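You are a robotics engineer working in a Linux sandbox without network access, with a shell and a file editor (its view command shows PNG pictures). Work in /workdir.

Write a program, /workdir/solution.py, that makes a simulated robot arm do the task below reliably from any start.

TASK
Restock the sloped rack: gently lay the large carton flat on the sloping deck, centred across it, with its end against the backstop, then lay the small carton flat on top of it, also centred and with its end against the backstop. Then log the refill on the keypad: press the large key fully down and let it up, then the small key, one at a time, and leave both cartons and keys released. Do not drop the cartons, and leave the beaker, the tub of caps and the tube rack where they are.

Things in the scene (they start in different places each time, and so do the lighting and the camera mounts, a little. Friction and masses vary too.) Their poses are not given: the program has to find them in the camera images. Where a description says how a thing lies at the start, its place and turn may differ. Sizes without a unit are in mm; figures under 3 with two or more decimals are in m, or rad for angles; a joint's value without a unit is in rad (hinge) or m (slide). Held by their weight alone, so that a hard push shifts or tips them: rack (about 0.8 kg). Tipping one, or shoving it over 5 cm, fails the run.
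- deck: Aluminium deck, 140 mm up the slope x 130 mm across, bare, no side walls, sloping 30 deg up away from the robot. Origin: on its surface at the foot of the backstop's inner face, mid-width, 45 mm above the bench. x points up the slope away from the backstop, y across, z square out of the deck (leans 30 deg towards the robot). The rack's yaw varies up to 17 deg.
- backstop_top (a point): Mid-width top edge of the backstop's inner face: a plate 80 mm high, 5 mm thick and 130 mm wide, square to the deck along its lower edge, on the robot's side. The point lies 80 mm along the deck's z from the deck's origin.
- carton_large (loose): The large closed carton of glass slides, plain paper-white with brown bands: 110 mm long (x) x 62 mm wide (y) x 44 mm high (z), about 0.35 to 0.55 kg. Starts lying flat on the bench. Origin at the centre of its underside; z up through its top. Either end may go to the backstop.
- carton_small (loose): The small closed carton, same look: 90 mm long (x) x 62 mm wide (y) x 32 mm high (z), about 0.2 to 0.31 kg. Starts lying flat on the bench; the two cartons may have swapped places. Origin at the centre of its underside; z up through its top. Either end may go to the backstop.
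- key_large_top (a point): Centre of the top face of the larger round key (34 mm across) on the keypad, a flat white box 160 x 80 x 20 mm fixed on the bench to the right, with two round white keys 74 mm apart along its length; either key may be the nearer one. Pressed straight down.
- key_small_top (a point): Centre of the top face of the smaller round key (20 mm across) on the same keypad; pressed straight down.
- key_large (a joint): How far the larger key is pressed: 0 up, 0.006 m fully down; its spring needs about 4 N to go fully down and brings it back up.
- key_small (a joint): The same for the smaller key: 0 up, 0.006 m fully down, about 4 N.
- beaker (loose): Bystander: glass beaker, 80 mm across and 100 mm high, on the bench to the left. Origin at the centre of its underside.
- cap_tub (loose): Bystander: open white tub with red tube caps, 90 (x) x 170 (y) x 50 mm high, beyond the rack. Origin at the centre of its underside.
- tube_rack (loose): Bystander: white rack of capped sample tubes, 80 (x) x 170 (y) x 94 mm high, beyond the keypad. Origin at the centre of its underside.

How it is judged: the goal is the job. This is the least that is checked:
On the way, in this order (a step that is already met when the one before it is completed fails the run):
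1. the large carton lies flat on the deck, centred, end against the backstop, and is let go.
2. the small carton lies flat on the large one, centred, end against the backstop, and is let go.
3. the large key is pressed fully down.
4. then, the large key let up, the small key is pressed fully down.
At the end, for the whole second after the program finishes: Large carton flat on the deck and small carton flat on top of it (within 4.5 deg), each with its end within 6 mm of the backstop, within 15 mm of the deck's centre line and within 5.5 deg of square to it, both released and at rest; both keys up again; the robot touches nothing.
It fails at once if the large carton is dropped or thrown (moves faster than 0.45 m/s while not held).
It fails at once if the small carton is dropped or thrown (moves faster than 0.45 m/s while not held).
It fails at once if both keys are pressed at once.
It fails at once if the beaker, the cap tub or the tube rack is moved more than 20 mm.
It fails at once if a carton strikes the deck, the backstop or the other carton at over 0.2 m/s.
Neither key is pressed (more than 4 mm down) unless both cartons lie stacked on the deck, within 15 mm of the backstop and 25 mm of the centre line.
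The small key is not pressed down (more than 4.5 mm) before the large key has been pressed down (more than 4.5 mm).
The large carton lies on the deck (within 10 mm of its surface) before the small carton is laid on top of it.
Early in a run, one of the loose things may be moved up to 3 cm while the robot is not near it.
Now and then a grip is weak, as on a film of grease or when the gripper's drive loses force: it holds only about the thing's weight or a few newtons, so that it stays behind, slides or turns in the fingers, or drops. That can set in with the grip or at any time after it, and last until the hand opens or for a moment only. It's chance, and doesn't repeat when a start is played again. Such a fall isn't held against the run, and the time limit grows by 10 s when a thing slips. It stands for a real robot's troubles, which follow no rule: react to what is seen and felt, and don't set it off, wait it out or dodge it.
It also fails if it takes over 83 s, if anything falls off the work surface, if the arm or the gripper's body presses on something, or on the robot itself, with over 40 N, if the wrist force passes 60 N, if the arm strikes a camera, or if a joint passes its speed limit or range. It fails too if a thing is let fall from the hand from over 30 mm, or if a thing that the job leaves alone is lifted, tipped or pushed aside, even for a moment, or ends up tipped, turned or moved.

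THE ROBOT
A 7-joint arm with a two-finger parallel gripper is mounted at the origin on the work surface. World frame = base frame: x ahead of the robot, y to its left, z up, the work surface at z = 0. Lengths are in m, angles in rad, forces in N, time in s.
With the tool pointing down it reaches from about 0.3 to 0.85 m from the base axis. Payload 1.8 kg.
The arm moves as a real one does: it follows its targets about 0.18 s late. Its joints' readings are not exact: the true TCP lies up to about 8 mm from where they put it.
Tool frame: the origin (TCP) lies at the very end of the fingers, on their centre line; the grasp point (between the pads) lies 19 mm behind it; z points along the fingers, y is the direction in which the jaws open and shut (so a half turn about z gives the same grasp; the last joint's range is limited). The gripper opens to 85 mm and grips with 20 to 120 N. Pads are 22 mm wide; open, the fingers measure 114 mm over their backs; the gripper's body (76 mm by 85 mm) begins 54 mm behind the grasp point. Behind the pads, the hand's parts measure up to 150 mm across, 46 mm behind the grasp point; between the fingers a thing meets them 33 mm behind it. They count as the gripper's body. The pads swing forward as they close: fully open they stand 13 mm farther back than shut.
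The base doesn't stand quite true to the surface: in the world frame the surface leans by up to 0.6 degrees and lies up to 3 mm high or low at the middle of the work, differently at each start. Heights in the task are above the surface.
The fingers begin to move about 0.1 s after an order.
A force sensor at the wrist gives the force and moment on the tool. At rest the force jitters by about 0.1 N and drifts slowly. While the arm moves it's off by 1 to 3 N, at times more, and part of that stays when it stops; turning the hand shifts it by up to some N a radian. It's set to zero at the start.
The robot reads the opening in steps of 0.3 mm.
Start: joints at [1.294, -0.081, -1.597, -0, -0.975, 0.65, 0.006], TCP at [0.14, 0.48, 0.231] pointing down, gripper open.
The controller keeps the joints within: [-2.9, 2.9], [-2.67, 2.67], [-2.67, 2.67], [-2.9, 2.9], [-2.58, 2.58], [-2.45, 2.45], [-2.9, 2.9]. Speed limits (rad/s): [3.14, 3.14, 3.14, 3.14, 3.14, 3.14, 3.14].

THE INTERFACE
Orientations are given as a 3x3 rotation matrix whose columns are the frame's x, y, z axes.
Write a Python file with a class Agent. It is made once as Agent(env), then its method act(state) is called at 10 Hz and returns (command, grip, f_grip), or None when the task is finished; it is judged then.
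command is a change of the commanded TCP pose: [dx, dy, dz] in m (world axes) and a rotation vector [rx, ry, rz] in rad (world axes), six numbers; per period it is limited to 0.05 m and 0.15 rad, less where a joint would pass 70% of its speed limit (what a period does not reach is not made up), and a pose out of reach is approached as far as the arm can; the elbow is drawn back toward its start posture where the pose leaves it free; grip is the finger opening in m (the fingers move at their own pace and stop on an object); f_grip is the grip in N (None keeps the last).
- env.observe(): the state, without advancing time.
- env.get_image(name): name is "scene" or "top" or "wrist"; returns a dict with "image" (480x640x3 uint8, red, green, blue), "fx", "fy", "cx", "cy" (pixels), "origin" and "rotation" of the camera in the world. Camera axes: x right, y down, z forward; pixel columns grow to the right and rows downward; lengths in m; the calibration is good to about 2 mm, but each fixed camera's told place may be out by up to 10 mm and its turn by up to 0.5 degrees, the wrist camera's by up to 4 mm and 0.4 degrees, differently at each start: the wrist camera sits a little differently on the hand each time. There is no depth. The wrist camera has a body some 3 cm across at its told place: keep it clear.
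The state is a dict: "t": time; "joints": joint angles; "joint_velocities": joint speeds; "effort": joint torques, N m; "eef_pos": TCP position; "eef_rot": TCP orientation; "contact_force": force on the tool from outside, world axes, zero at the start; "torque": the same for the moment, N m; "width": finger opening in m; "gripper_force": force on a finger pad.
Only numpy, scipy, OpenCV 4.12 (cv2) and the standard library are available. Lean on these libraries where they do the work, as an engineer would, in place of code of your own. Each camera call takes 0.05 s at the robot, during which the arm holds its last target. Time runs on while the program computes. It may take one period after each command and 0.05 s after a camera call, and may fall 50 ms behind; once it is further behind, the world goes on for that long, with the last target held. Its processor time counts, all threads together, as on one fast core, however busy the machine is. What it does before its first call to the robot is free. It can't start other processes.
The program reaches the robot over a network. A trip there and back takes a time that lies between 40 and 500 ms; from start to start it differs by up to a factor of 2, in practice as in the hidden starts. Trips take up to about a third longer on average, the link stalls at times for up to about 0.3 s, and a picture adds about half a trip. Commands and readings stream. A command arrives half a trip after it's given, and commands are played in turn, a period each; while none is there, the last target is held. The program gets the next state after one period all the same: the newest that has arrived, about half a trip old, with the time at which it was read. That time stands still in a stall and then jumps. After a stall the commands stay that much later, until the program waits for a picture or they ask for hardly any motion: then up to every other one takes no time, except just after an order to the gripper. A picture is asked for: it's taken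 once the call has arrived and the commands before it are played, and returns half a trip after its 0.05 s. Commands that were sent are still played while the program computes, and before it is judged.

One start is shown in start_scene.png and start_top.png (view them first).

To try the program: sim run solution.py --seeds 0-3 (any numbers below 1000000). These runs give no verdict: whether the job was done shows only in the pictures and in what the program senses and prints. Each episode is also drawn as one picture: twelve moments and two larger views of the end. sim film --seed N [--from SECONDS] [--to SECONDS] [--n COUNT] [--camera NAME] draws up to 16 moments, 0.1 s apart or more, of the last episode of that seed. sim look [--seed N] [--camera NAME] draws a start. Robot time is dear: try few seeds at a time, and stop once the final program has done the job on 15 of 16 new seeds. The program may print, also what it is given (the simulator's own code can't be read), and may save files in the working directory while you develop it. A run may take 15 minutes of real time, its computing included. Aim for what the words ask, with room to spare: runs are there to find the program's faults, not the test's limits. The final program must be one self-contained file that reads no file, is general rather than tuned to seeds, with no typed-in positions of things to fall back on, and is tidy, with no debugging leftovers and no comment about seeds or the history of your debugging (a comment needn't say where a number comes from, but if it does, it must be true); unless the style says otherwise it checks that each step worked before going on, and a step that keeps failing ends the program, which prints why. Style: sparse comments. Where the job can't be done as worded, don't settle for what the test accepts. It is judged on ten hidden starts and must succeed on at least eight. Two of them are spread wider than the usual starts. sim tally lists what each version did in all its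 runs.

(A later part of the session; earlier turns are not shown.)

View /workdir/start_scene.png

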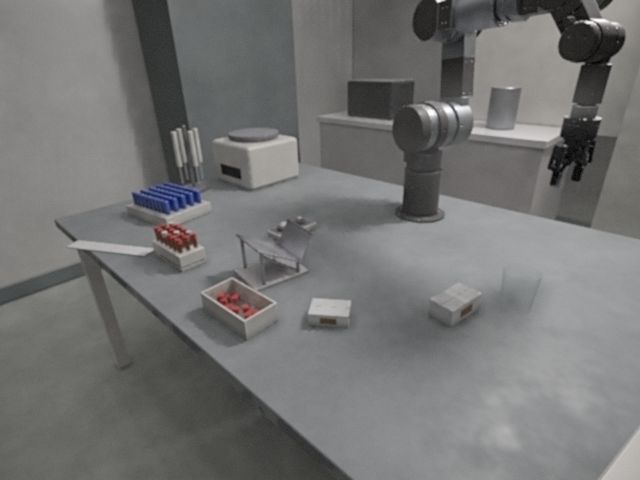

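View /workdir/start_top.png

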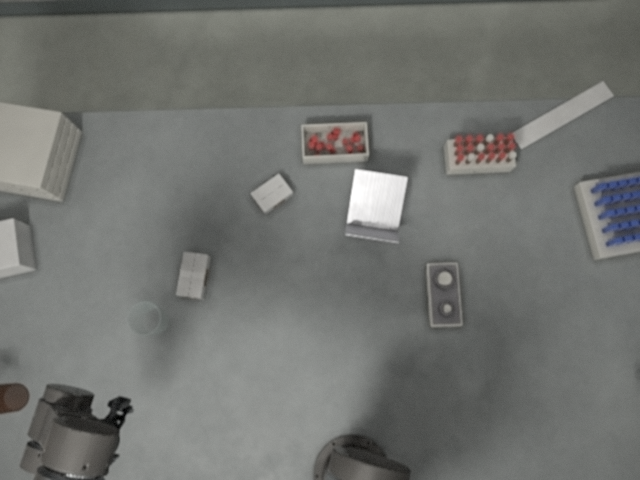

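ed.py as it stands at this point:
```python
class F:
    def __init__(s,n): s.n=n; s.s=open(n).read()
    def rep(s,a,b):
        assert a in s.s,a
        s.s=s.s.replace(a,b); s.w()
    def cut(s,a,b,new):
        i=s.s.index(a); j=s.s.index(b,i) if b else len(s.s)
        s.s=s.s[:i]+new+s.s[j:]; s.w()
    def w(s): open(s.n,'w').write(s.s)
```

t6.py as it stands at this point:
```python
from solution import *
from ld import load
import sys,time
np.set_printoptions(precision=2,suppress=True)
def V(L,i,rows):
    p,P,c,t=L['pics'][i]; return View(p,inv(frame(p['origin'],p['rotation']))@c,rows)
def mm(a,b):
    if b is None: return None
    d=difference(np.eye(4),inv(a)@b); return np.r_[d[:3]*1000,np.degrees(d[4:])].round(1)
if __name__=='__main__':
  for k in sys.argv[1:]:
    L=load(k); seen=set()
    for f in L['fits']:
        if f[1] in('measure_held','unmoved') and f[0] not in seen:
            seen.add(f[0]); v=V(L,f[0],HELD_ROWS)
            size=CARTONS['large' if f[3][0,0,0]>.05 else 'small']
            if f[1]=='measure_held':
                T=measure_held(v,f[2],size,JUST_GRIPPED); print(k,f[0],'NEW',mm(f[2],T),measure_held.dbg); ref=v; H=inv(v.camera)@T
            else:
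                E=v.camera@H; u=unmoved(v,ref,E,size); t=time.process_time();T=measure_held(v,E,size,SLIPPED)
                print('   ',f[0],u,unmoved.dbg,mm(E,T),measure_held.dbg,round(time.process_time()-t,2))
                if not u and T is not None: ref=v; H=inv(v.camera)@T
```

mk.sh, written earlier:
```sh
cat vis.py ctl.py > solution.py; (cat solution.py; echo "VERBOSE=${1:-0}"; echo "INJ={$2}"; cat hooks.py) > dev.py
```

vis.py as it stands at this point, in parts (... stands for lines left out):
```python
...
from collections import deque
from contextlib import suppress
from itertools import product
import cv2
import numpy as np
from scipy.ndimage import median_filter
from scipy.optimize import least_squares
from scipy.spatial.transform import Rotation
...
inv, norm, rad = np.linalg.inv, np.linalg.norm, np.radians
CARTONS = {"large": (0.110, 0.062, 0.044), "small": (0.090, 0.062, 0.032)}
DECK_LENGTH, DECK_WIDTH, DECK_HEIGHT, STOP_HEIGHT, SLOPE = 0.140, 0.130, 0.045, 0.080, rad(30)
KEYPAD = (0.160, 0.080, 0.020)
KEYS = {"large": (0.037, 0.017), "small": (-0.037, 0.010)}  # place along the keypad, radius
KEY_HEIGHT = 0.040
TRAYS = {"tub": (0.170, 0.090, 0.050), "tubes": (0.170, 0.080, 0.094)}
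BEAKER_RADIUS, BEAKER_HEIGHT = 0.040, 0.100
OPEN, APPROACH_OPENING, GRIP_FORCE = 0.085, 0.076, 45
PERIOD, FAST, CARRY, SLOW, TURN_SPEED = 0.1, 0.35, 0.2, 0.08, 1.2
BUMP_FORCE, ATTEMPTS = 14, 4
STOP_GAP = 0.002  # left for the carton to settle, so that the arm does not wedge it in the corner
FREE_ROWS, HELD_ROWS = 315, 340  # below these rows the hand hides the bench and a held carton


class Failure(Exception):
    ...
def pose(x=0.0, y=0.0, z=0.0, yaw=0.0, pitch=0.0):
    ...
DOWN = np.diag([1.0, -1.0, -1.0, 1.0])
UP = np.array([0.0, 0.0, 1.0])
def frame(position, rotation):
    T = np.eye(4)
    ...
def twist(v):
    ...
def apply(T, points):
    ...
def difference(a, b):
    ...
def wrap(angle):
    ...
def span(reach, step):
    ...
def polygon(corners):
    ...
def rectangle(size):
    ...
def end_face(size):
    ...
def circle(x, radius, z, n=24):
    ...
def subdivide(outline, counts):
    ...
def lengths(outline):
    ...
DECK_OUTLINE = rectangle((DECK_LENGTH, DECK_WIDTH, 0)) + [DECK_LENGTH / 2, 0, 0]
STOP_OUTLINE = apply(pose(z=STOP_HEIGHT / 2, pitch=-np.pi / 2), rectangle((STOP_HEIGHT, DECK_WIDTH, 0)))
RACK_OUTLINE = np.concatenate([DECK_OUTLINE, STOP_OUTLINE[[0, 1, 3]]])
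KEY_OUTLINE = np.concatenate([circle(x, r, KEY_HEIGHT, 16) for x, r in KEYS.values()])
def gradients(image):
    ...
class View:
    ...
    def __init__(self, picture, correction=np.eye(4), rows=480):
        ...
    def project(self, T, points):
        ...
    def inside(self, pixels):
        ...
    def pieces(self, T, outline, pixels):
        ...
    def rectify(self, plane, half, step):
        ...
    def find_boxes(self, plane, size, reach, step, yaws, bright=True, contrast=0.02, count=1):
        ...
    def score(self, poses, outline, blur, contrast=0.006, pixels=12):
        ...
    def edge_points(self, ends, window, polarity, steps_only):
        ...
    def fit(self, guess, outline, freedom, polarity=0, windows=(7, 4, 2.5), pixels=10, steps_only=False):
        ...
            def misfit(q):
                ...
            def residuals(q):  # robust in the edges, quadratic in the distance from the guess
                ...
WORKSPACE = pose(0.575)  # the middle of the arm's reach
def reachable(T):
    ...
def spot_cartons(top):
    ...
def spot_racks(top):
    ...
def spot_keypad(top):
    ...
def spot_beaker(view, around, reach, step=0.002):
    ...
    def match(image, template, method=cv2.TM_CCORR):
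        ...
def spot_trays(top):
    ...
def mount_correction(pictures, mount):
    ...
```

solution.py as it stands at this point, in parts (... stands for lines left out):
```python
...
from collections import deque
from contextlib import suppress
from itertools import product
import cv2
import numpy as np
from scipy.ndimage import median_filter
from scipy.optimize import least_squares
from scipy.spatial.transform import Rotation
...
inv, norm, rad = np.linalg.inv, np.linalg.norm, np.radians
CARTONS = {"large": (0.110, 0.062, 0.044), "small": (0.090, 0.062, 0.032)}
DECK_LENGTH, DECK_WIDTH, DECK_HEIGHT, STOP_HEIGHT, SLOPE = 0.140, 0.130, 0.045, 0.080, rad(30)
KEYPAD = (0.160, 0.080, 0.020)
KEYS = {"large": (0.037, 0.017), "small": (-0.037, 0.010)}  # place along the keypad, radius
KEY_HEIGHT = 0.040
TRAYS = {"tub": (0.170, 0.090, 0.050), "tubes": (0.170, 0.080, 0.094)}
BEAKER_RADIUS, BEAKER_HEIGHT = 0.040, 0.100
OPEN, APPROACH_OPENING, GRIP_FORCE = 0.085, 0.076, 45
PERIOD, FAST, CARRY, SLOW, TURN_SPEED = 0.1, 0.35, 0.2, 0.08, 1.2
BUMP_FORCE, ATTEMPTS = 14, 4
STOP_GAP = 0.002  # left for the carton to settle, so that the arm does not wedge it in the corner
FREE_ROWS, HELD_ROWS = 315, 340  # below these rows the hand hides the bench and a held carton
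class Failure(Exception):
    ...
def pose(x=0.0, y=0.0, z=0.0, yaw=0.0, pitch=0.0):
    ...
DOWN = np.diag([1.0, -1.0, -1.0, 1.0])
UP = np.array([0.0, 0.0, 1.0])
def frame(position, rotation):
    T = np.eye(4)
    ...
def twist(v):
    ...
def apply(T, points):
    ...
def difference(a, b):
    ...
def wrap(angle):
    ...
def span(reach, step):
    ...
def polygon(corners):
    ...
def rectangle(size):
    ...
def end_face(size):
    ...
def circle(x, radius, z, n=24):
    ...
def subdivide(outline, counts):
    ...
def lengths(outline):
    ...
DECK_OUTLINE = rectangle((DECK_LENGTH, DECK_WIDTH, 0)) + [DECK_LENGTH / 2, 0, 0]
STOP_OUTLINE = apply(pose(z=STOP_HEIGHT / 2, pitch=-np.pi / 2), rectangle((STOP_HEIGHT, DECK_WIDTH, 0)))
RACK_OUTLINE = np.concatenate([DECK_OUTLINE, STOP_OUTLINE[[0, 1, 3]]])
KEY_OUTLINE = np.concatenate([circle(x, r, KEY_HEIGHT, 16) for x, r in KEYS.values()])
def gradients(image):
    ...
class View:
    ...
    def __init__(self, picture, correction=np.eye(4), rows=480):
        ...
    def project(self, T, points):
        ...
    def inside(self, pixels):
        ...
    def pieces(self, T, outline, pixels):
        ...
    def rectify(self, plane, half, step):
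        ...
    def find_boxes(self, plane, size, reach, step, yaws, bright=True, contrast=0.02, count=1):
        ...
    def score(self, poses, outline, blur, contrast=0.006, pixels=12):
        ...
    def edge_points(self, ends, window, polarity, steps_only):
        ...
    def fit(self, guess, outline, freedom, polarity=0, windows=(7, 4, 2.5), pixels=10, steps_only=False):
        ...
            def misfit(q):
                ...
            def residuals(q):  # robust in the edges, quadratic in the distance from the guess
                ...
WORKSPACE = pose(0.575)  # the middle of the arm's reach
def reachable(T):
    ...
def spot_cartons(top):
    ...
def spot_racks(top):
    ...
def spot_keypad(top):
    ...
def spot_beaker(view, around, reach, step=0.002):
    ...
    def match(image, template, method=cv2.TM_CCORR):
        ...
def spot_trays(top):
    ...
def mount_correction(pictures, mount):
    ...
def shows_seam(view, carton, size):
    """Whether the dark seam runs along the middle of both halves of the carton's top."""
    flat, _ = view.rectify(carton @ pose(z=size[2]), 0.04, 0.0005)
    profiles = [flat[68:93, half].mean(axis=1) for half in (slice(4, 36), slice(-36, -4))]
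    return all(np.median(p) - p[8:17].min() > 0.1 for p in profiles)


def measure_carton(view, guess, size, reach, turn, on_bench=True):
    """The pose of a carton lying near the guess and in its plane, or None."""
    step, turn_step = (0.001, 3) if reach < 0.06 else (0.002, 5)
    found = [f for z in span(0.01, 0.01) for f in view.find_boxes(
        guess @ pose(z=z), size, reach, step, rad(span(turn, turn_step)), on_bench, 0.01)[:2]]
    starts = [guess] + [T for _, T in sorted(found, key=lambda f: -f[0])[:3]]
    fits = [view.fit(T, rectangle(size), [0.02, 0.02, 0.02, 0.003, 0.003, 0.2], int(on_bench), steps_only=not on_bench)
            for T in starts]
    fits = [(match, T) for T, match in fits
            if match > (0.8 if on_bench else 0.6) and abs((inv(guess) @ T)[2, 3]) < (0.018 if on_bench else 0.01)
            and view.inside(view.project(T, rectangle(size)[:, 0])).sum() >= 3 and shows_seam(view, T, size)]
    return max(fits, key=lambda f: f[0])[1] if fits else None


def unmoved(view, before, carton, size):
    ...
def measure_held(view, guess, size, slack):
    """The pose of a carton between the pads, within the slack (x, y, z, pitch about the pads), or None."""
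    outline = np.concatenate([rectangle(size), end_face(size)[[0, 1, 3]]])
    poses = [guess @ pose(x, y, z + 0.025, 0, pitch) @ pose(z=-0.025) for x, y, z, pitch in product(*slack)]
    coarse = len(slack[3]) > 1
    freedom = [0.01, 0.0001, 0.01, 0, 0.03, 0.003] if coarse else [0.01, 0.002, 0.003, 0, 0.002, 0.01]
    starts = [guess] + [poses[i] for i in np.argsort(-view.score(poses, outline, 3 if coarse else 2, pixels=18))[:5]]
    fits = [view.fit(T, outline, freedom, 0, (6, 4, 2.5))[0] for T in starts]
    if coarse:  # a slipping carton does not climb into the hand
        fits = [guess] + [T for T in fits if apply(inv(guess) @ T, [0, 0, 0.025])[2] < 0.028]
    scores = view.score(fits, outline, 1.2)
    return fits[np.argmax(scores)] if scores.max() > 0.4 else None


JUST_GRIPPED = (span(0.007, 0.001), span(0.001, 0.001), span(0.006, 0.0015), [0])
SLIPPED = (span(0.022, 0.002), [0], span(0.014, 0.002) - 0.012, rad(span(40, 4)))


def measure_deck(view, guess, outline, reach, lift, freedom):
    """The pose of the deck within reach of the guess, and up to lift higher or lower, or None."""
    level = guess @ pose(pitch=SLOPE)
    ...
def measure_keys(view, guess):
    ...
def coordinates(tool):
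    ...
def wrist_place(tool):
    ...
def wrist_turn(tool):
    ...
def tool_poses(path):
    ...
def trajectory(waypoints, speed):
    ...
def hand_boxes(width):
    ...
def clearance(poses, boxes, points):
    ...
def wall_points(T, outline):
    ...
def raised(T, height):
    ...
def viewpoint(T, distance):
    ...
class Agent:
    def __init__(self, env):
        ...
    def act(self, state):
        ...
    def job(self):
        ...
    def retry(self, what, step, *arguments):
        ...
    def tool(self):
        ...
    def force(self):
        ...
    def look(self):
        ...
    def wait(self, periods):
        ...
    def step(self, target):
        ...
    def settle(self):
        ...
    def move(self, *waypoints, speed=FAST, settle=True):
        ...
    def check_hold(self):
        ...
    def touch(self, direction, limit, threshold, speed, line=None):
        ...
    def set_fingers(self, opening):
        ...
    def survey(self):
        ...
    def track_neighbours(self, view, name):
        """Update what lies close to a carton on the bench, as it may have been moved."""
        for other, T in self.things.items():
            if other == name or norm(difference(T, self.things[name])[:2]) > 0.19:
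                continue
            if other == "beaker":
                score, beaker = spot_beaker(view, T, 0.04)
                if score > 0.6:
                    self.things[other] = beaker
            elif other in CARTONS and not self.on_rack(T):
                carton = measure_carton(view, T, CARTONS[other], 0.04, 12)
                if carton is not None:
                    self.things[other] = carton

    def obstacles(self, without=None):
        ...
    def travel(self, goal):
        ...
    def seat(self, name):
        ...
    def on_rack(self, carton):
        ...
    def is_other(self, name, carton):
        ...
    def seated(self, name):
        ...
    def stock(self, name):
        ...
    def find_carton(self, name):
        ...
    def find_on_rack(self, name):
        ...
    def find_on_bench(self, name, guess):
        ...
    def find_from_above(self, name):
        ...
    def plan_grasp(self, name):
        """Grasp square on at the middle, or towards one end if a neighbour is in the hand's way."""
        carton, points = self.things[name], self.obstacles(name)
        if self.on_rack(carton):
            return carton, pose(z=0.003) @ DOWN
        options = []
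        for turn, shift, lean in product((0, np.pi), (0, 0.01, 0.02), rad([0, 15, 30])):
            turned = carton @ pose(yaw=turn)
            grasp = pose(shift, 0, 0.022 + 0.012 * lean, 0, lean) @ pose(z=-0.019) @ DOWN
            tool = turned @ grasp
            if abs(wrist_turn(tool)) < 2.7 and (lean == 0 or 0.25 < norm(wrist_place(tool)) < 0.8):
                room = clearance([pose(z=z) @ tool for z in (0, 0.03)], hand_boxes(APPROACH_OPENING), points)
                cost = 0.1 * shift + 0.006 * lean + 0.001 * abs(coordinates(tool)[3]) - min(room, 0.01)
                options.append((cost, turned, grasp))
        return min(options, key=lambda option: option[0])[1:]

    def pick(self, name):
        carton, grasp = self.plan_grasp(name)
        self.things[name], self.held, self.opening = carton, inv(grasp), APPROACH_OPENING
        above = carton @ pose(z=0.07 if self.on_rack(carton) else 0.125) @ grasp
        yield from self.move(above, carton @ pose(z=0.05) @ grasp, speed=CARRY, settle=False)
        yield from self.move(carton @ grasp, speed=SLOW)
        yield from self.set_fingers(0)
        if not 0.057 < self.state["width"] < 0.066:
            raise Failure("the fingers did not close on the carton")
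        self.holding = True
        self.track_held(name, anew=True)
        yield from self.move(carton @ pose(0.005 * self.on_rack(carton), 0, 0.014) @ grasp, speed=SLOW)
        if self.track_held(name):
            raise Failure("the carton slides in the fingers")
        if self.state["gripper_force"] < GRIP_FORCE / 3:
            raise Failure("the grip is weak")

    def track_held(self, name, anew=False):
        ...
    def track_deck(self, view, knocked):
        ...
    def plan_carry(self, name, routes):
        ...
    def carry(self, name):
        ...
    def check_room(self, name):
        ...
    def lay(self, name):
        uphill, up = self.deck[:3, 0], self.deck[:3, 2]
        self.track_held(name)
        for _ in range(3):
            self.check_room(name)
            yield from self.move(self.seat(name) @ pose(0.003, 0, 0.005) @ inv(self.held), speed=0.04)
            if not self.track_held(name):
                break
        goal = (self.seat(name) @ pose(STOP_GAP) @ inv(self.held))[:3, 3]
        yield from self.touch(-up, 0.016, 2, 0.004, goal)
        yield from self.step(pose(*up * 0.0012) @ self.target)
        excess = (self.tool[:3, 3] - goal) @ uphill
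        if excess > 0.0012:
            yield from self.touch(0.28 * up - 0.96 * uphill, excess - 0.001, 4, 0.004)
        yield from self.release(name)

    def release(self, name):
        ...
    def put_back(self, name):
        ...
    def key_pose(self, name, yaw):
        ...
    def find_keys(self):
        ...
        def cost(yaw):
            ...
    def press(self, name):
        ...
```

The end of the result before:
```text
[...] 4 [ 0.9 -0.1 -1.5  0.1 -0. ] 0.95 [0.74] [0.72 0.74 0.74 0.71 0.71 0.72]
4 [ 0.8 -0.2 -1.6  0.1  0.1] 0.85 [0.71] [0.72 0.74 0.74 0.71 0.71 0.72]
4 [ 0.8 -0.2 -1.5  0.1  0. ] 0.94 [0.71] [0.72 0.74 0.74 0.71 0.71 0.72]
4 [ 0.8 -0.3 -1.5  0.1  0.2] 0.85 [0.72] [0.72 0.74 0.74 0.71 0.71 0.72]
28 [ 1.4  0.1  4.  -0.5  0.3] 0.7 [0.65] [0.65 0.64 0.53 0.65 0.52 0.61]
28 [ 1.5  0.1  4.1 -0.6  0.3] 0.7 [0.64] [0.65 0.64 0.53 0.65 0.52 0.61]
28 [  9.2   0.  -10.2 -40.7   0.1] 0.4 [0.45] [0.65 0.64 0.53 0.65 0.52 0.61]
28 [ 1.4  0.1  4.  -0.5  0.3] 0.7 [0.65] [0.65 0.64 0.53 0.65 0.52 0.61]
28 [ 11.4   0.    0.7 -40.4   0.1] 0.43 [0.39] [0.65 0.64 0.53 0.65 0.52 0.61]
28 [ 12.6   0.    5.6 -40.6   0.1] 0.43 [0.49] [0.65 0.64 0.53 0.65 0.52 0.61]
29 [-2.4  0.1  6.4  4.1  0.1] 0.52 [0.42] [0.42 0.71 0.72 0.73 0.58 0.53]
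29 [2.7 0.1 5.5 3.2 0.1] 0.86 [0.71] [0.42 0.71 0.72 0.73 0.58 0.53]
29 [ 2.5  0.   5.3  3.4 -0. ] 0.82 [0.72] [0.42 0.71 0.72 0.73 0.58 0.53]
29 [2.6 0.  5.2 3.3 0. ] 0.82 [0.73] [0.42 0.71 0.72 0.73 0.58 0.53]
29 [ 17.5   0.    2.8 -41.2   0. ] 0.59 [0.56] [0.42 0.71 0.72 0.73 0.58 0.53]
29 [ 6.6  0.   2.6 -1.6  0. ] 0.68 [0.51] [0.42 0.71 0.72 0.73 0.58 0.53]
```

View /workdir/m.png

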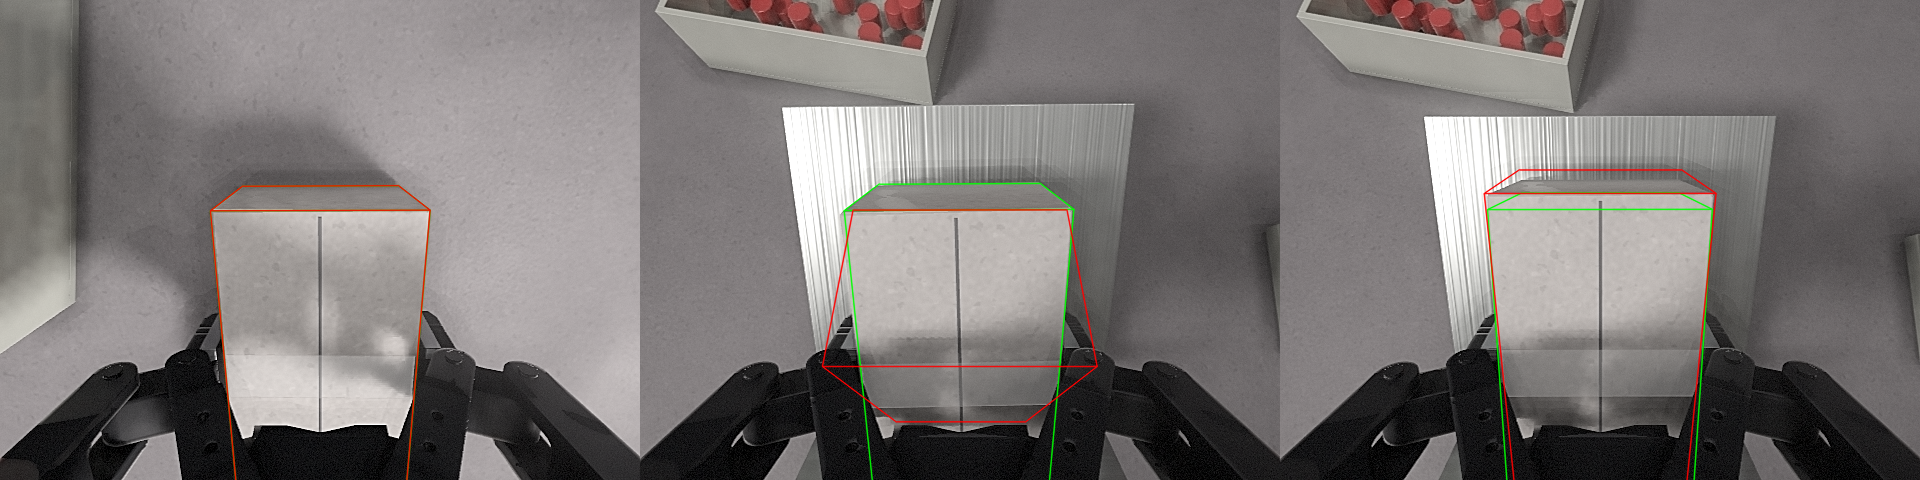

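```bash
cd /workdir; python3 - <<'E'
from ed import F
c=F('ctl.py');v=F('vis.py')
c.cut("    if coarse:  # a slipping","JUST_GRIPPED =",'''    shifts = np.array([difference(np.eye(4), inv(guess) @ T) for T in fits])
    # Climbing into the hand and pitching far are the less likely readings of a picture.
    scores = view.score(fits, outline, 1.2) - 8 * np.maximum(shifts[:, 2], 0) - 0.2 * abs(shifts[:, 4])
    return fits[np.argmax(scores)] if scores.max() > 0.35 else None


''')
c.rep("pose(*up * 0.0012)","pose(*up * 0.0008)")
c.rep("GRIP_FORCE / 3","GRIP_FORCE / 2")
c.rep("cost = 0.1 * shift + 0.006 * lean","cost = 0.2 * shift + 0.006 * lean")
v.rep("OPEN, APPROACH_OPENING, GRIP_FORCE = 0.085, 0.076, 45","OPEN, APPROACH_OPENING = 0.085, 0.076\nGRIP_FORCE = 22  # light: a hard grip makes the wrist chatter when the carton meets the deck")
E
sh mk.sh; sim run dev.py --seeds 9,11,14,16,29
```

```text
seed 9: ran (48.46 s, 0.88 s of it while the program computed)
  peaks (forces smoothed over 0.04 s; joint_speed as a share of its limit): {'wrist_N': 14.28, 'joint_speed': 0.49}
  printed:
    log 27011
    corr [-1.4 -1.7  0.2] top [-8.7 -3.3 -5. ]
    nb small [-6.   0.9 -5.1]
    grasp large [20.  0.  3.  0.  0.  0.] room 10.4
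    17.5 touch 7.8 spr 0.0 F 4.6; rel [ 0.8 -0.5 -2.5  0.   0.1 -0.1] j7 0.005
    19.9 seat large [ 0.7 -0.3 -2.  -0.  -0.  -0.2] deck [ 0.7 -0.1 -0.3  0.  -0.  -0.1]
    33.9 touch 7.3 spr 0.2 F 4.2; rel [ 2.4 -0.3 -2.  -0.1 -0.1  0. ] j7 0.005
    36.2 seat small [ 0.9 -0.2 -2.5  0.  -0.  -0.1] deck [ 2.2  0.5 -0.6 -0.  -0.  -0. ]
    41.6 touch 15.6 spr 8.0 F 9.5; 46.0 touch 16.0 spr 5.8 F 8.1; Restocked and logged.
seed 11: ran (52.16 s, 1.0 s of it while the program computed)
  peaks (forces smoothed over 0.04 s; joint_speed as a share of its limit): {'wrist_N': 12.17, 'joint_speed': 0.51}
  printed:
    log 2856
    corr [-0.7 -4.3 -2.7] top [17.1  1.  -7.5]
    nb beaker [-4.  2.  0.]
    grasp large [ 0.5  0.  11.8  0.  30.   0. ] room 14.3
    21.3 touch 5.6 spr 0.1 F 3.4; rel [ 0.7 -0.1 -0.1 -0.   0.2 -0.2] j7 0.012
    24.2 seat large [ 0.1 -0.1 -2.1 -0.  -0.   0.1] deck [-0.1 -0.1 -0.3  0.  -0.   0. ]
    37.5 touch 4.3 spr 0.0 F 3.1; rel [ 1.6 -0.1  0.5  0.1  0.1 -0. ] j7 0.006
    40.0 seat small [ 0.8 -0.5 -1.4 -0.  -0.   0.1] deck [ 0.  -0.2 -0.2  0.  -0.   0.2]
    45.6 touch 14.4 spr 14.1 F 8.5; 49.8 touch 14.4 spr 5.7 F 7.5; Restocked and logged.
seed 14: ran (47.67 s, 0.86 s of it while the program computed)
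  peaks (forces smoothed over 0.04 s; joint_speed as a share of its limit): {'wrist_N': 13.69, 'joint_speed': 0.52}
  printed:
    log 62420
    corr [-0.7 -3.4 -0.6] top [ 0.  -4.9 -6.5]
    17.9 touch 4.1 spr 0.0 F 4.1; rel [ 2.  -0.5  0.9  0.   0.  -0.2] j7 0.009
    20.2 seat large [ 0.5 -1.4  0.   0.   0.  -0.2] deck [ 0.5 -0.3  0.3  0.  -0.   0.1]
    32.9 touch 4.9 spr 0.0 F 3.1; rel [ 2.  -0.5  0.2 -0.  -0.  -0.3] j7 0.006
    35.2 seat small [ 1.7 -1.3 -0.2 -0.   0.  -0.3] deck [ 0.9 -0.2  0.5  0.  -0.   0.2]
    41.0 touch 15.1 spr 5.8 F 9.7; 45.3 touch 15.0 spr 5.9 F 8.9; Restocked and logged.
seed 16: ran (48.58 s, 0.72 s of it while the program computed)
  peaks (forces smoothed over 0.04 s; joint_speed as a share of its limit): {'wrist_N': 15.1, 'joint_speed': 0.33}
  printed:
    log 51057
    corr [ 0.9 -4.1  0.7] top [ 6.  12.6 -2.5]
    18.6 touch 6.3 spr 0.0 F 4.1; rel [ 1.3  0.  -1.3 -0.   0.   0.1] j7 0.009
    20.9 seat large [ 0.7 -0.5 -1.8  0.   0.   0.2] deck [ 0.6 -0.2 -0.4 -0.  -0.   0.1]
    33.7 touch 6.4 spr 0.1 F 7.7; rel [ 2.4 -0.3 -1.3  0.  -0.  -0. ] j7 0.011
    36.0 seat small [ 1.6 -0.4 -1.7 -0.   0.  -0.1] deck [ 1.3 -0.3 -0.6 -0.   0.   0.3]
    41.7 touch 15.6 spr 5.9 F 7.9; 46.2 touch 15.9 spr 10.7 F 9.4; Restocked and logged.
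seed 29: ran (50.59 s, 0.73 s of it while the program computed)
  peaks (forces smoothed over 0.04 s; joint_speed as a share of its limit): {'wrist_N': 15.04, 'joint_speed': 0.46}
  printed:
    log 40758
    corr [-0.1 -4.2  0.4] top [31.4 -3.7 -2.9]
    18.2 touch 6.6 spr 0.0 F 2.4; rel [ 1.8 -0.3 -1.2  0.   0.   0. ] j7 0.007
    20.6 seat large [ 0.6 -0.  -1.8 -0.   0.  -0.1] deck [ 0.5 -0.  -0.4 -0.  -0.  -0.1]
    35.5 touch 6.8 spr 0.0 F 3.7; rel [ 2.4  0.  -1.4 -0.  -0.   0. ] j7 0.011
    38.0 seat small [ 0.9  0.4 -2.  -0.   0.   0. ] deck [ 1.2  0.3 -0.5 -0.  -0.   0. ]
    43.6 touch 16.5 spr 6.0 F 7.3; 48.1 touch 17.2 spr 6.0 F 7.0; Restocked and logged.
seed 9 drawn, picture: /workdir/pics/film_32_9.png
seed 11 drawn, picture: /workdir/pics/film_32_11.png
seed 14 drawn, picture: /workdir/pics/film_32_14.png
seed 16 drawn, picture: /workdir/pics/film_32_16.png
seed 29 drawn, picture: /workdir/pics/film_32_29.png
5 run
```

```bash
cd /workdir; cat > t9.py <<'E'
from t6 import *
out=[]
for k in sys.argv[1:]:
    L=load(k); R={}
    for f in L['fits']:
        if f[1]=='measure_carton' and f[2][2,2]<.95:
            n='large' if f[3][0,0,0]>.05 else 'small'
            if n not in R or f[0]>R[n][0] or f[5]>R[n][5]: R[n]=f
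    f=R['small']; v=V(L,f[0],FREE_ROWS); g=f[4]@pose(.01,0,-.044)
    T,m=v.fit(g,rectangle(CARTONS['large'])[:1],[.01,0,0,0,0,.01],0,(5,3))
    print(k,'small end minus large end, mm',-mm(g,T)[0],round(m,2))
    u,w=v.project(f[4],[-.045,0,.032]).astype(int); out.append(cv2.resize(L['pics'][f[0]][0]['image'][w-40:w+40,u-80:u+80,::-1],None,fx=3,fy=3))
cv2.imwrite('m.png',np.hstack(out[:4]))
E
python3 t9.py 62420 51057 40758 27011 2856 17630 98135 44398 70209 65663; cat solution.py | sed -n '/^def measure_carton/,$p'
```

View /workdir/m.png

```text
62420 small end minus large end, mm 1.3 1.0
51057 small end minus large end, mm 0.8 1.0
40758 small end minus large end, mm 0.1 1.0
27011 small end minus large end, mm 0.1 1.0
2856 small end minus large end, mm 0.8 1.0
17630 small end minus large end, mm 0.4 1.0
98135 small end minus large end, mm -0.1 0.9
44398 small end minus large end, mm 0.3 1.0
70209 small end minus large end, mm 0.4 1.0
65663 small end minus large end, mm 0.3 1.0
def measure_carton(view, guess, size, reach, turn, on_bench=True):
    """The pose of a carton lying near the guess and in its plane, or None."""
    step, turn_step = (0.001, 3) if reach < 0.06 else (0.002, 5)
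    found = [f for z in span(0.01, 0.01) for f in view.find_boxes(
        guess @ pose(z=z), size, reach, step, rad(span(turn, turn_step)), on_bench, 0.01)[:2]]
    starts = [guess] + [T for _, T in sorted(found, key=lambda f: -f[0])[:3]]
    fits = [view.fit(T, rectangle(size), [0.02, 0.02, 0.02, 0.003, 0.003, 0.2], int(on_bench), steps_only=not on_bench)
            for T in starts]
    fits = [(match, T) for T, match in fits
            if match > (0.8 if on_bench else 0.6) and abs((inv(guess) @ T)[2, 3]) < (0.018 if on_bench else 0.01)
            and view.inside(view.project(T, rectangle(size)[:, 0])).sum() >= 3 and shows_seam(view, T, size)]
    return max(fits, key=lambda f: f[0])[1] if fits else None


def unmoved(view, before, carton, size):
    """Whether a held carton's markings show in the same pixels as in an earlier view."""
    corners = view.project(carton, end_face(np.multiply(size, [1, 0.85, 1]))[:, 0])
    left, right = np.sort(corners[:, 0]).astype(int)[1:3]
    top = int(np.clip(corners[:, 1].min() + 3, 10, 300))
    now, then = (np.tanh(gradients(cv2.GaussianBlur(v.grey, (0, 0), 1.2) - cv2.GaussianBlur(v.grey, (0, 0), 3))[1] / 0.006)
                 for v in (view, before))
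    likeness = cv2.matchTemplate(now[top - 8:, left - 3:right + 3], then[top:-8, left:right], cv2.TM_CCOEFF_NORMED)
    _, best, _, (_, row) = cv2.minMaxLoc(likeness)
    return best > 0.3 and abs(row - 8) <= 1


def measure_held(view, guess, size, slack):
    """The pose of a carton between the pads, within the slack (x, y, z, pitch about the pads), or None."""
    outline = np.concatenate([rectangle(size), end_face(size)[[0, 1, 3]]])
    poses = [guess @ pose(x, y, z + 0.025, 0, pitch) @ pose(z=-0.025) for x, y, z, pitch in product(*slack)]
    coarse = len(slack[3]) > 1
    freedom = [0.01, 0.0001, 0.01, 0, 0.03, 0.003] if coarse else [0.01, 0.002, 0.003, 0, 0.002, 0.01]
    starts = [guess] + [poses[i] for i in np.argsort(-view.score(poses, outline, 3 if coarse else 2, pixels=18))[:5]]
    fits = [view.fit(T, outline, freedom, 0, (6, 4, 2.5))[0] for T in starts]
    shifts = np.array([difference(np.eye(4), inv(guess) @ T) for T in fits])
    # Climbing into the hand and pitching far are the less likely readings of a picture.
    scores = view.score(fits, outline, 1.2) - 8 * np.maximum(shifts[:, 2], 0) - 0.2 * abs(shifts[:, 4])
    return fits[np.argmax(scores)] if scores.max() > 0.35 else None


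JUST_GRIPPED = (span(0.007, 0.001), span(0.001, 0.001), span(0.006, 0.0015), [0])
SLIPPED = (span(0.022, 0.002), [0], span(0.014, 0.002) - 0.012, rad(span(40, 4)))


def measure_deck(view, guess, outline, reach, lift, freedom):
    """The pose of the deck within reach of the guess, and up to lift higher or lower, or None."""
    level = guess @ pose(pitch=SLOPE)
    poses = [level @ pose(x, y, 0, yaw, -SLOPE) @ pose(z=z) for x, y, z, yaw in
             product(span(reach, reach / 9), span(reach, reach / 9), span(lift, 0.012), rad(span(6, 3)))]
    fits = [view.fit(poses[i], outline, freedom) for i in np.argsort(-view.score(poses, outline, 3, 0.004))[:4]]
    deck, match = max(fits, key=lambda f: f[1])
    return deck if match > 0.6 else None


def measure_keys(view, guess):
    """The keypad's pose, fitted to its two keys, or None."""
    fits = []
    for turn in (0, np.pi):
        poses = [guess @ pose(x, y, 0, turn + yaw)
                 for x, y, yaw in product(span(0.04, 0.002), span(0.04, 0.002), rad(span(4, 4)))]
        best = poses[np.argmax(view.score(poses, KEY_OUTLINE, 2, 0.03))]
        fits.append(view.fit(best, KEY_OUTLINE, [0.02, 0.02, 0.02, 0, 0, 0.2], 1))
        if fits[-1][1] > 0.85:
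            break
    keypad, match = max(fits, key=lambda f: f[1])
    return keypad if match > 0.65 else None


# Paths and clearance

def coordinates(tool):
    """Position, yaw, pitch, roll; the yaw is unwrapped about the middle of the last joint's range."""
    yaw, pitch, roll = Rotation.from_matrix((tool @ DOWN)[:3, :3]).as_euler("ZYX")
    bearing = np.arctan2(tool[1, 3], tool[0, 3])
    return np.r_[tool[:3, 3], bearing + wrap(yaw - bearing), pitch, roll]


def wrist_place(tool):
    return apply(tool, [0, 0, -0.42])[:2]


def wrist_turn(tool):
    """Roughly the last joint's angle."""
    x, y = wrist_place(tool)
    return wrap(np.arctan2(y, x) - np.arctan2(tool[1, 0], tool[0, 0]))


def tool_poses(path):
    return [frame(p, R) @ DOWN for p, R in zip(path[:, :3], Rotation.from_euler("ZYX", path[:, 3:]).as_matrix())]


def trajectory(waypoints, speed):
    """One tool pose per period through the waypoints, with ramps and rounded corners."""
    corners = [coordinates(T) for T in waypoints]
    q = np.concatenate([np.linspace(a, b, 12) for a, b in zip(corners, corners[1:])])
    legs = np.diff(q, axis=0)
    turn = np.maximum(norm(legs[:, 3:], axis=1), 0.85 * abs(wrap(np.diff([wrist_turn(T) for T in tool_poses(q)]))))
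    times = np.r_[0, np.cumsum(np.maximum(norm(legs[:, :3], axis=1) / speed, turn / TURN_SPEED) + 1e-6)]
    ticks = np.linspace(0, times[-1], int(np.ceil(times[-1] / PERIOD)) + 1)
    window = np.hanning(8 if speed > 0.15 else 5)[1:-1]
    path = np.array([np.convolve(np.pad(np.interp(ticks, times, c), len(window) - 1, "edge"),
                                 window / window.sum(), "valid") for c in q.T]).T
    return tool_poses(path[1:])


def hand_boxes(width):
    """Centre and half size, in the tool frame, of the fingers, linkage, body and camera."""
    return [((0, 0, -0.028), (0.012, width / 2 + 0.0145, 0.022)),
            ((0, 0, -0.08), (0.02, 0.064 + 0.011 * width / OPEN, 0.03)),
            ((0, 0, -0.15), (0.038, 0.043, 0.077)),
            ((0.075, 0, -0.141), (0.02, 0.02, 0.02))]


def clearance(poses, boxes, points):
    local = np.concatenate([apply(inv(T), points) for T in poses])
    local = local[norm(local, axis=1) < 0.25]
    gaps = [abs(local - centre) - half for centre, half in boxes]
    return min((norm(np.maximum(g, 0), axis=1) + np.minimum(g.max(axis=1), 0)).min(initial=1) for g in gaps)


def wall_points(T, outline):
    rim = subdivide(outline, lengths(outline) / 0.008)[:, 0]
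    return apply(T, np.concatenate([rim * [1, 1, share] for share in (1, 0.7, 0.4)]))


def raised(T, height):
    return pose(z=max(height - T[2, 3], 0)) @ T


def viewpoint(T, distance):
    """The tool pose that shows T's origin in the free part of the wrist picture."""
    return T @ pose(0.11 * distance - 0.075, 0, distance - 0.141) @ DOWN


class Agent:
    def __init__(self, env):
        self.env = env
        self.opening = OPEN
        self.holding = False
        self.forces = deque(maxlen=3)
        self.steps = self.job()

    def act(self, state):
        self.state = state
        self.forces.append(self.force)
        try:
            command = next(self.steps)
        except StopIteration:
            return None
        return command, self.opening, GRIP_FORCE

    def job(self):
        try:
            yield from self.survey()
            for name in CARTONS:
                yield from self.retry(f"stocking the {name} carton", self.stock, name)
            yield from self.retry("finding the keys", self.find_keys)
            for name in KEYS:
                yield from self.retry(f"pressing the {name} key", self.press, name)
            print("Restocked and logged.")
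        except Failure as failure:
            print(f"Stopped: {failure}.")

    def retry(self, what, step, *arguments):
        for _ in range(ATTEMPTS):
            try:
                return (yield from step(*arguments))
            except Failure as failure:
                reason = failure
                print(f"{self.state['t']:.1f} s, {what}: {reason}")
        raise Failure(f"{what} keeps failing: {reason}")

    # Sensing and motion

    @property
    def tool(self):
        return frame(self.state["eef_pos"], self.state["eef_rot"])

    @property
    def force(self):
        return np.array(self.state["contact_force"])

    def look(self):
        """A wrist view and the tool pose it was taken from."""
        view = View(self.env.get_image("wrist"), self.correction, HELD_ROWS if self.holding else FREE_ROWS)
        return view, view.camera @ inv(self.mount @ self.correction)

    def wait(self, periods):
        for _ in range(periods):
            yield np.zeros(6)

    def step(self, target):
        command, self.target = difference(self.target, target), target
        yield command

    def settle(self):
        start = self.state["t"]
        for _ in range(20):
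            yield from self.wait(1)
            if self.state["t"] > start + 0.25 and np.abs(self.state["joint_velocities"]).max() < 0.02:
                break

    def move(self, *waypoints, speed=FAST, settle=True):
        """Follow the waypoints; back off on a bump and stop if the carton is lost."""
        rest, passed = self.force, [self.target]
        for target in trajectory([self.target, *waypoints], speed):
            yield from self.step(target)
            if norm(self.force - rest) > BUMP_FORCE and norm(self.force) > BUMP_FORCE:
                for back in passed[:-8:-1]:
                    yield from self.step(back)
                yield from self.settle()
                raise Failure("the hand bumped into something")
            self.check_hold()
            passed.append(target)
        if settle:
            yield from self.settle()
            error = difference(self.tool, self.target)
            if norm(error[:3]) > 0.007 or norm(error[3:]) > 0.025:  # the controller cut a command short
                self.target = self.tool
                yield from self.move(waypoints[-1], speed=SLOW, settle=False)
                yield from self.settle()
            else:  # commands are relative, so the record of the target is kept in step with the readings
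                self.target = tool_poses((coordinates(self.target) + coordinates(self.tool))[None] / 2)[0]

    def check_hold(self):
        if self.holding and self.state["width"] < 0.055:
            raise Failure("the carton slipped out of the fingers")

    def touch(self, direction, limit, threshold, speed, line=None):
        """Creep on until the force resists, steering the TCP onto a line; return the (travel, force) trace."""
        rest, start, trace = np.mean(self.forces, axis=0), self.tool[:3, 3], []
        for _ in range(round(limit / speed / PERIOD) + 8):
            error = np.zeros(3) if line is None else line - self.tool[:3, 3]
            steer = 0.12 * (error - direction * (error @ direction))
            yield from self.step(pose(*(direction * speed * PERIOD + steer)) @ self.target)
            self.check_hold()
            trace.append(((self.tool[:3, 3] - start) @ direction, (rest - self.force) @ direction))
            if trace[-1][0] > limit or trace[-1][1] > threshold:
                break
        return np.array(trace).T

    def set_fingers(self, opening):
        self.opening = opening
        start = last = self.state
        for _ in range(25):
            yield from self.wait(1)
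            now = self.state
            if now["t"] > max(last["t"], start["t"] + 0.45) and abs(now["width"] - last["width"]) < 0.0004:
                break
            last = now

    # The scene

    def survey(self):
        top = View(self.env.get_image("top"))
        self.things = {**spot_cartons(top), **spot_trays(top), "keypad": spot_keypad(top),
                       "beaker": spot_beaker(top, WORKSPACE @ pose(-0.075, 0.4), 0.3)[1]}
        racks, fingers = spot_racks(top), self.env.get_image("wrist")
        self.home = self.target = self.tool
        for guess, distance in product(racks, (0.26, 0.22)):
            yield from self.move(viewpoint(guess @ pose(DECK_LENGTH / 2), distance), settle=False)
            yield from self.settle()
            yield from self.wait(3)
            picture = self.env.get_image("wrist")
            self.target = self.tool  # at the start the arm sags below its target, here it is on it
            self.mount = inv(self.tool) @ frame(picture["origin"], picture["rotation"])
            self.correction = mount_correction((fingers, picture), self.mount)
            self.deck = measure_deck(View(picture, self.correction, FREE_ROWS), guess, DECK_OUTLINE, 0.038, 0.012,
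                                     [0.02, 0.02, 0.02, 0.01, 0.004, 0.1])
            if self.deck is not None:
                self.top_error = pose(*difference(guess, self.deck)[:3])
                self.things = {name: self.top_error @ T for name, T in self.things.items()}
                return
        raise Failure("the rack is not in sight")

    def track_neighbours(self, view, name):
        """Update what lies close to a carton on the bench, as it may have been moved."""
        for other, T in self.things.items():
            if other == name or norm(difference(T, self.things[name])[:2]) > 0.19:
                continue
            if other == "beaker":
                score, beaker = spot_beaker(view, T, 0.04)
                if score > 0.6:
                    self.things[other] = beaker
            elif other in CARTONS and not self.on_rack(T):
                carton = measure_carton(view, T, CARTONS[other], 0.04, 12)
                if carton is not None:
                    self.things[other] = carton

    def obstacles(self, without=None):
        outlines = {name: rectangle(size) for name, size in {**CARTONS, **TRAYS}.items()}
        outlines["beaker"] = circle(0, BEAKER_RADIUS + 0.003, BEAKER_HEIGHT)
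        points = [wall_points(T, outlines[name]) for name, T in self.things.items() if name in outlines and name != without]
        return np.concatenate([*points, wall_points(np.eye(4), apply(self.deck, RACK_OUTLINE))])

    def travel(self, goal):
        """Take the empty hand to the goal, as low as the things on the way allow."""
        points, boxes = self.obstacles(), hand_boxes(OPEN)
        for height in (0, 0.16, 0.21):
            route = [raised(self.target, height), raised(goal, height), goal]
            if clearance(trajectory([self.target, *route], FAST), boxes, points) > 0.025:
                break
        yield from self.move(*route)

    # Cartons

    def seat(self, name):
        return self.deck @ pose(CARTONS[name][0] / 2, 0, CARTONS["large"][2] if name == "small" else 0)

    def on_rack(self, carton):
        x, y, _ = apply(inv(self.deck @ pose(pitch=SLOPE)), carton[:3, 3])
        return -0.04 < x < 0.13 and abs(y) < DECK_WIDTH / 2 + 0.005

    def is_other(self, name, carton):
        return any(other != name and norm(T[:2, 3] - carton[:2, 3]) < 0.04 for other, T in self.things.items())

    def seated(self, name):
        x, y, z, *turn = difference(np.eye(4), inv(self.seat(name)) @ self.things[name])
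        return abs(x) < 0.0035 and abs(y) < 0.009 and abs(z) < 0.008 and norm(turn) < rad(3.5)

    def stock(self, name):
        yield from self.find_carton(name)
        if self.seated(name):
            return
        try:
            yield from self.pick(name)
            yield from self.carry(name)
            yield from self.lay(name)
        except Failure:
            yield from self.put_back(name)
            raise
        yield from self.find_carton(name)
        if not self.seated(name):
            raise Failure("the carton is not seated")

    def find_carton(self, name):
        """Look for the carton where it was last, then around there, then with the top camera."""
        last = self.things[name]
        searches = [self.find_on_bench(name, last), self.find_from_above(name)]
        searches.insert(0 if self.on_rack(last) else 1, self.find_on_rack(name))
        for search in searches:
            if (yield from search):
                return
        raise Failure("the carton is nowhere to be seen lying flat")

    def find_on_rack(self, name):
        size = CARTONS[name]
        for distance, side in ((0.215, 0), (0.25, 0.02)):
            yield from self.travel(viewpoint(self.seat(name) @ pose(0.01, side, size[2]), distance))
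            view = self.look()[0]
            self.track_deck(view, True)
            for reach, turn in ((0.01, 3), (0.065, 45)):
                carton = measure_carton(view, self.seat(name), size, reach, turn, False)
                if carton is not None:
                    self.things[name] = carton
                    return True
        return False

    def find_on_bench(self, name, guess):
        size = CARTONS[name]
        for _ in range(3):
            level = pose(*guess[:2, 3], self.top_error[2, 3], np.arctan2(-guess[0, 1], guess[1, 1]))
            yield from self.travel(min((viewpoint(level @ pose(z=0.04, yaw=turn), 0.26) for turn in (0, np.pi)),
                                       key=lambda T: abs(coordinates(T)[3] - 0.2)))
            view = self.look()[0]
            guess = measure_carton(view, level, size, 0.05, 12)
            if guess is None:
                guess = measure_carton(view, level, size, 0.14, 90)
            if guess is None or self.is_other(name, guess):
                break
            if norm(difference(level, guess)[:2]) < 0.025:
                self.things[name] = guess
                self.track_neighbours(view, name)
                return True
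        return False

    def find_from_above(self, name):
        yield from self.travel(self.home)
        top = View(self.env.get_image("top"))
        boxes = top.find_boxes(WORKSPACE, CARTONS[name], 0.6, 0.0032, rad(span(90, 7.5)), count=2)
        guesses = (self.top_error @ T for _, T in boxes)
        guess = next((T for T in guesses if reachable(T) and not self.on_rack(T) and not self.is_other(name, T)), None)
        return guess is not None and (yield from self.find_on_bench(name, guess))

    def plan_grasp(self, name):
        """Grasp square on at the middle, or towards one end if a neighbour is in the hand's way."""
        carton, points = self.things[name], self.obstacles(name)
        if self.on_rack(carton):
            return carton, pose(z=0.003) @ DOWN
        options = []
        for turn, shift, lean in product((0, np.pi), (0, 0.01, 0.02), rad([0, 15, 30])):
            turned = carton @ pose(yaw=turn)
            grasp = pose(shift, 0, 0.022 + 0.012 * lean, 0, lean) @ pose(z=-0.019) @ DOWN
            tool = turned @ grasp
            if abs(wrist_turn(tool)) < 2.7 and (lean == 0 or 0.25 < norm(wrist_place(tool)) < 0.8):
                room = clearance([pose(z=z) @ tool for z in (0, 0.03)], hand_boxes(APPROACH_OPENING), points)
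                cost = 0.2 * shift + 0.006 * lean + 0.001 * abs(coordinates(tool)[3]) - min(room, 0.01)
                options.append((cost, turned, grasp))
        return min(options, key=lambda option: option[0])[1:]

    def pick(self, name):
        carton, grasp = self.plan_grasp(name)
        self.things[name], self.held, self.opening = carton, inv(grasp), APPROACH_OPENING
        above = carton @ pose(z=0.07 if self.on_rack(carton) else 0.125) @ grasp
        yield from self.move(above, carton @ pose(z=0.05) @ grasp, speed=CARRY, settle=False)
        yield from self.move(carton @ grasp, speed=SLOW)
        yield from self.set_fingers(0)
        if not 0.057 < self.state["width"] < 0.066:
            raise Failure("the fingers did not close on the carton")
        self.holding = True
        self.track_held(name, anew=True)
        yield from self.move(carton @ pose(0.005 * self.on_rack(carton), 0, 0.014) @ grasp, speed=SLOW)
        if self.track_held(name):
            raise Failure("the carton slides in the fingers")
        if self.state["gripper_force"] < GRIP_FORCE / 2:
            raise Failure("the grip is weak")

    def track_held(self, name, anew=False):
        """Update the carton's pose in the hand, and the deck's if over it; tell whether the carton has shifted."""
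        self.check_hold()
        view, tool = self.look()
        carton = expected = tool @ self.held
        if anew or not unmoved(view, self.held_view, expected, CARTONS[name]):
            carton = measure_held(view, expected, CARTONS[name], JUST_GRIPPED if anew else SLIPPED)
            if carton is None:
                raise Failure("the carton is not seen in the fingers")
            self.held, self.held_view = inv(tool) @ carton, view
        change = difference(expected, carton)
        shifted = norm(change[:3]) > 0.003 or norm(change[3:]) > rad(4)
        if self.on_rack(expected):
            self.track_deck(view, shifted)
        return shifted

    def track_deck(self, view, knocked):
        """Refine the deck's pose; search farther if a carton may have knocked the rack."""
        outline, freedom = DECK_OUTLINE[[0, 1, 3]], [0.004, 0.004, 0.0002, 0, 0, 0.005]
        self.deck = view.fit(self.deck, outline, freedom, 0, (9, 5, 2.5))[0]
        if knocked:
            moved = measure_deck(view, self.deck, outline, 0.02, 0, freedom)
            if moved is not None and np.diff(view.score([self.deck, moved], outline, 2))[0] > 0.08:
                self.deck = moved

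    def plan_carry(self, name, routes):
        """The first of the routes, given as carton poses, that has room; else the roomiest."""
        size, points = np.array(CARTONS[name]), self.obstacles(name)
        options = []
        for route in routes:
            waypoints = [T @ inv(self.held) for T in route]
            path = trajectory(waypoints, CARRY)
            room = min(clearance(path, hand_boxes(size[1]), points),
                       clearance([T @ self.held for T in path], [((0, 0, size[2] / 2), size / 2)], points))
            options.append((room, waypoints))
            if room > 0.015:
                break
        return max(options, key=lambda option: option[0])[1]

    def carry(self, name):
        """Carry the carton low, and in over the deck's side if there is room."""
        carton, seat = self.things[name], self.seat(name)
        if not self.on_rack(carton):
            side = np.sign(apply(inv(seat), carton[:3, 3])[1])
            beside, over = seat @ pose(0.02, side * 0.15, 0.022), seat @ pose(0.03, 0, 0.05)
            routes = [[raised(carton, h), beside] for h in (0.04, 0.065, 0.09)]
            routes += [[raised(carton, h), raised(end, h), end]
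                       for h, end in ((0.09, beside), (0.13, beside), (0.17, over))]
            route = self.plan_carry(name, routes)
            end = route[-1] @ self.held
            yield from self.move(route[0], speed=0.15, settle=False)
            yield from self.move(*route[1:], speed=CARRY)
            if self.track_held(name):
                self.check_room(name)
                yield from self.move(end @ inv(self.held), speed=SLOW, settle=False)
        yield from self.move(seat @ pose(0.016, 0, 0.018) @ inv(self.held), speed=0.15)

    def check_room(self, name):
        tool = self.seat(name) @ inv(self.held)
        if clearance([tool], hand_boxes(OPEN)[1:], self.obstacles(name)) < 0.002:
            raise Failure("the carton has shifted too far in the fingers")

    def lay(self, name):
        uphill, up = self.deck[:3, 0], self.deck[:3, 2]
        self.track_held(name)
        for _ in range(3):
            self.check_room(name)
            yield from self.move(self.seat(name) @ pose(0.003, 0, 0.005) @ inv(self.held), speed=0.04)
            if not self.track_held(name):
                break
        goal = (self.seat(name) @ pose(STOP_GAP) @ inv(self.held))[:3, 3]
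        yield from self.touch(-up, 0.016, 2, 0.004, goal)
        yield from self.step(pose(*up * 0.0008) @ self.target)
        excess = (self.tool[:3, 3] - goal) @ uphill
        if excess > 0.0012:
            yield from self.touch(0.28 * up - 0.96 * uphill, excess - 0.001, 4, 0.004)
        yield from self.release(name)

    def release(self, name):
        self.things[name], self.holding = self.tool @ self.held, False
        on_rack = self.on_rack(self.things[name])
        yield from self.set_fingers(OPEN if on_rack else APPROACH_OPENING)
        away = self.deck[:3, 2] * 0.07 if on_rack else UP * 0.11
        yield from self.move(pose(*away) @ self.target, speed=0.15, settle=False)

    def put_back(self, name):
        """Set the carton, if it is still in the hand, down where it came from, and let go."""
        with suppress(Failure):
            self.check_hold()
            if self.holding:
                origin = self.things[name] @ inv(self.held)
                if norm(difference(self.target, origin)[:2]) > 0.03:
                    yield from self.move(raised(self.target, 0.17), raised(origin, 0.17), pose(z=0.04) @ origin, speed=CARRY)
                yield from self.touch(-UP, max(self.tool[2, 3] - origin[2, 3] - 0.003, 0), 3.5, 0.015)
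        yield from self.release(name)

    # Keys

    def key_pose(self, name, yaw):
        return pose(*apply(self.things["keypad"], [KEYS[name][0], 0, KEY_HEIGHT]), yaw) @ DOWN

    def find_keys(self):
        points, keypad = self.obstacles(), self.things["keypad"]

        def cost(yaw):
            poses = [pose(z=z) @ self.key_pose(name, yaw) for name in KEYS for z in (-0.006, 0.03)]
            return 0.003 * abs(yaw) - min(clearance(poses, hand_boxes(0), points), 0.025)

        self.key_yaw = min(rad(span(90, 15)), key=cost)
        yield from self.travel(viewpoint(pose(*keypad[:3, 3], self.key_yaw) @ pose(z=KEY_HEIGHT), 0.24))
        keypad = measure_keys(self.look()[0], keypad)
        if keypad is None:
            raise Failure("the keys are not in sight")
        self.things["keypad"] = keypad

    def press(self, name):
        key = self.key_pose(name, self.key_yaw)
        self.opening = 0
        yield from self.move(raised(key, min(self.target[2, 3], 0.1)), pose(z=0.012) @ key, speed=0.15)
        travel, force = yield from self.touch(-UP, 0.032, 7, 0.008, key[:3, 3])
        yield from self.move(pose(z=0.035) @ key, speed=SLOW)
        sprung = travel[(force > 0.8) & (force < 6)]
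        if force[-1] < 7 or len(sprung) == 0 or travel[-1] - sprung[0] < 0.003:
            yield from self.find_keys()
            raise Failure("the key was not felt to give and then stop")
```

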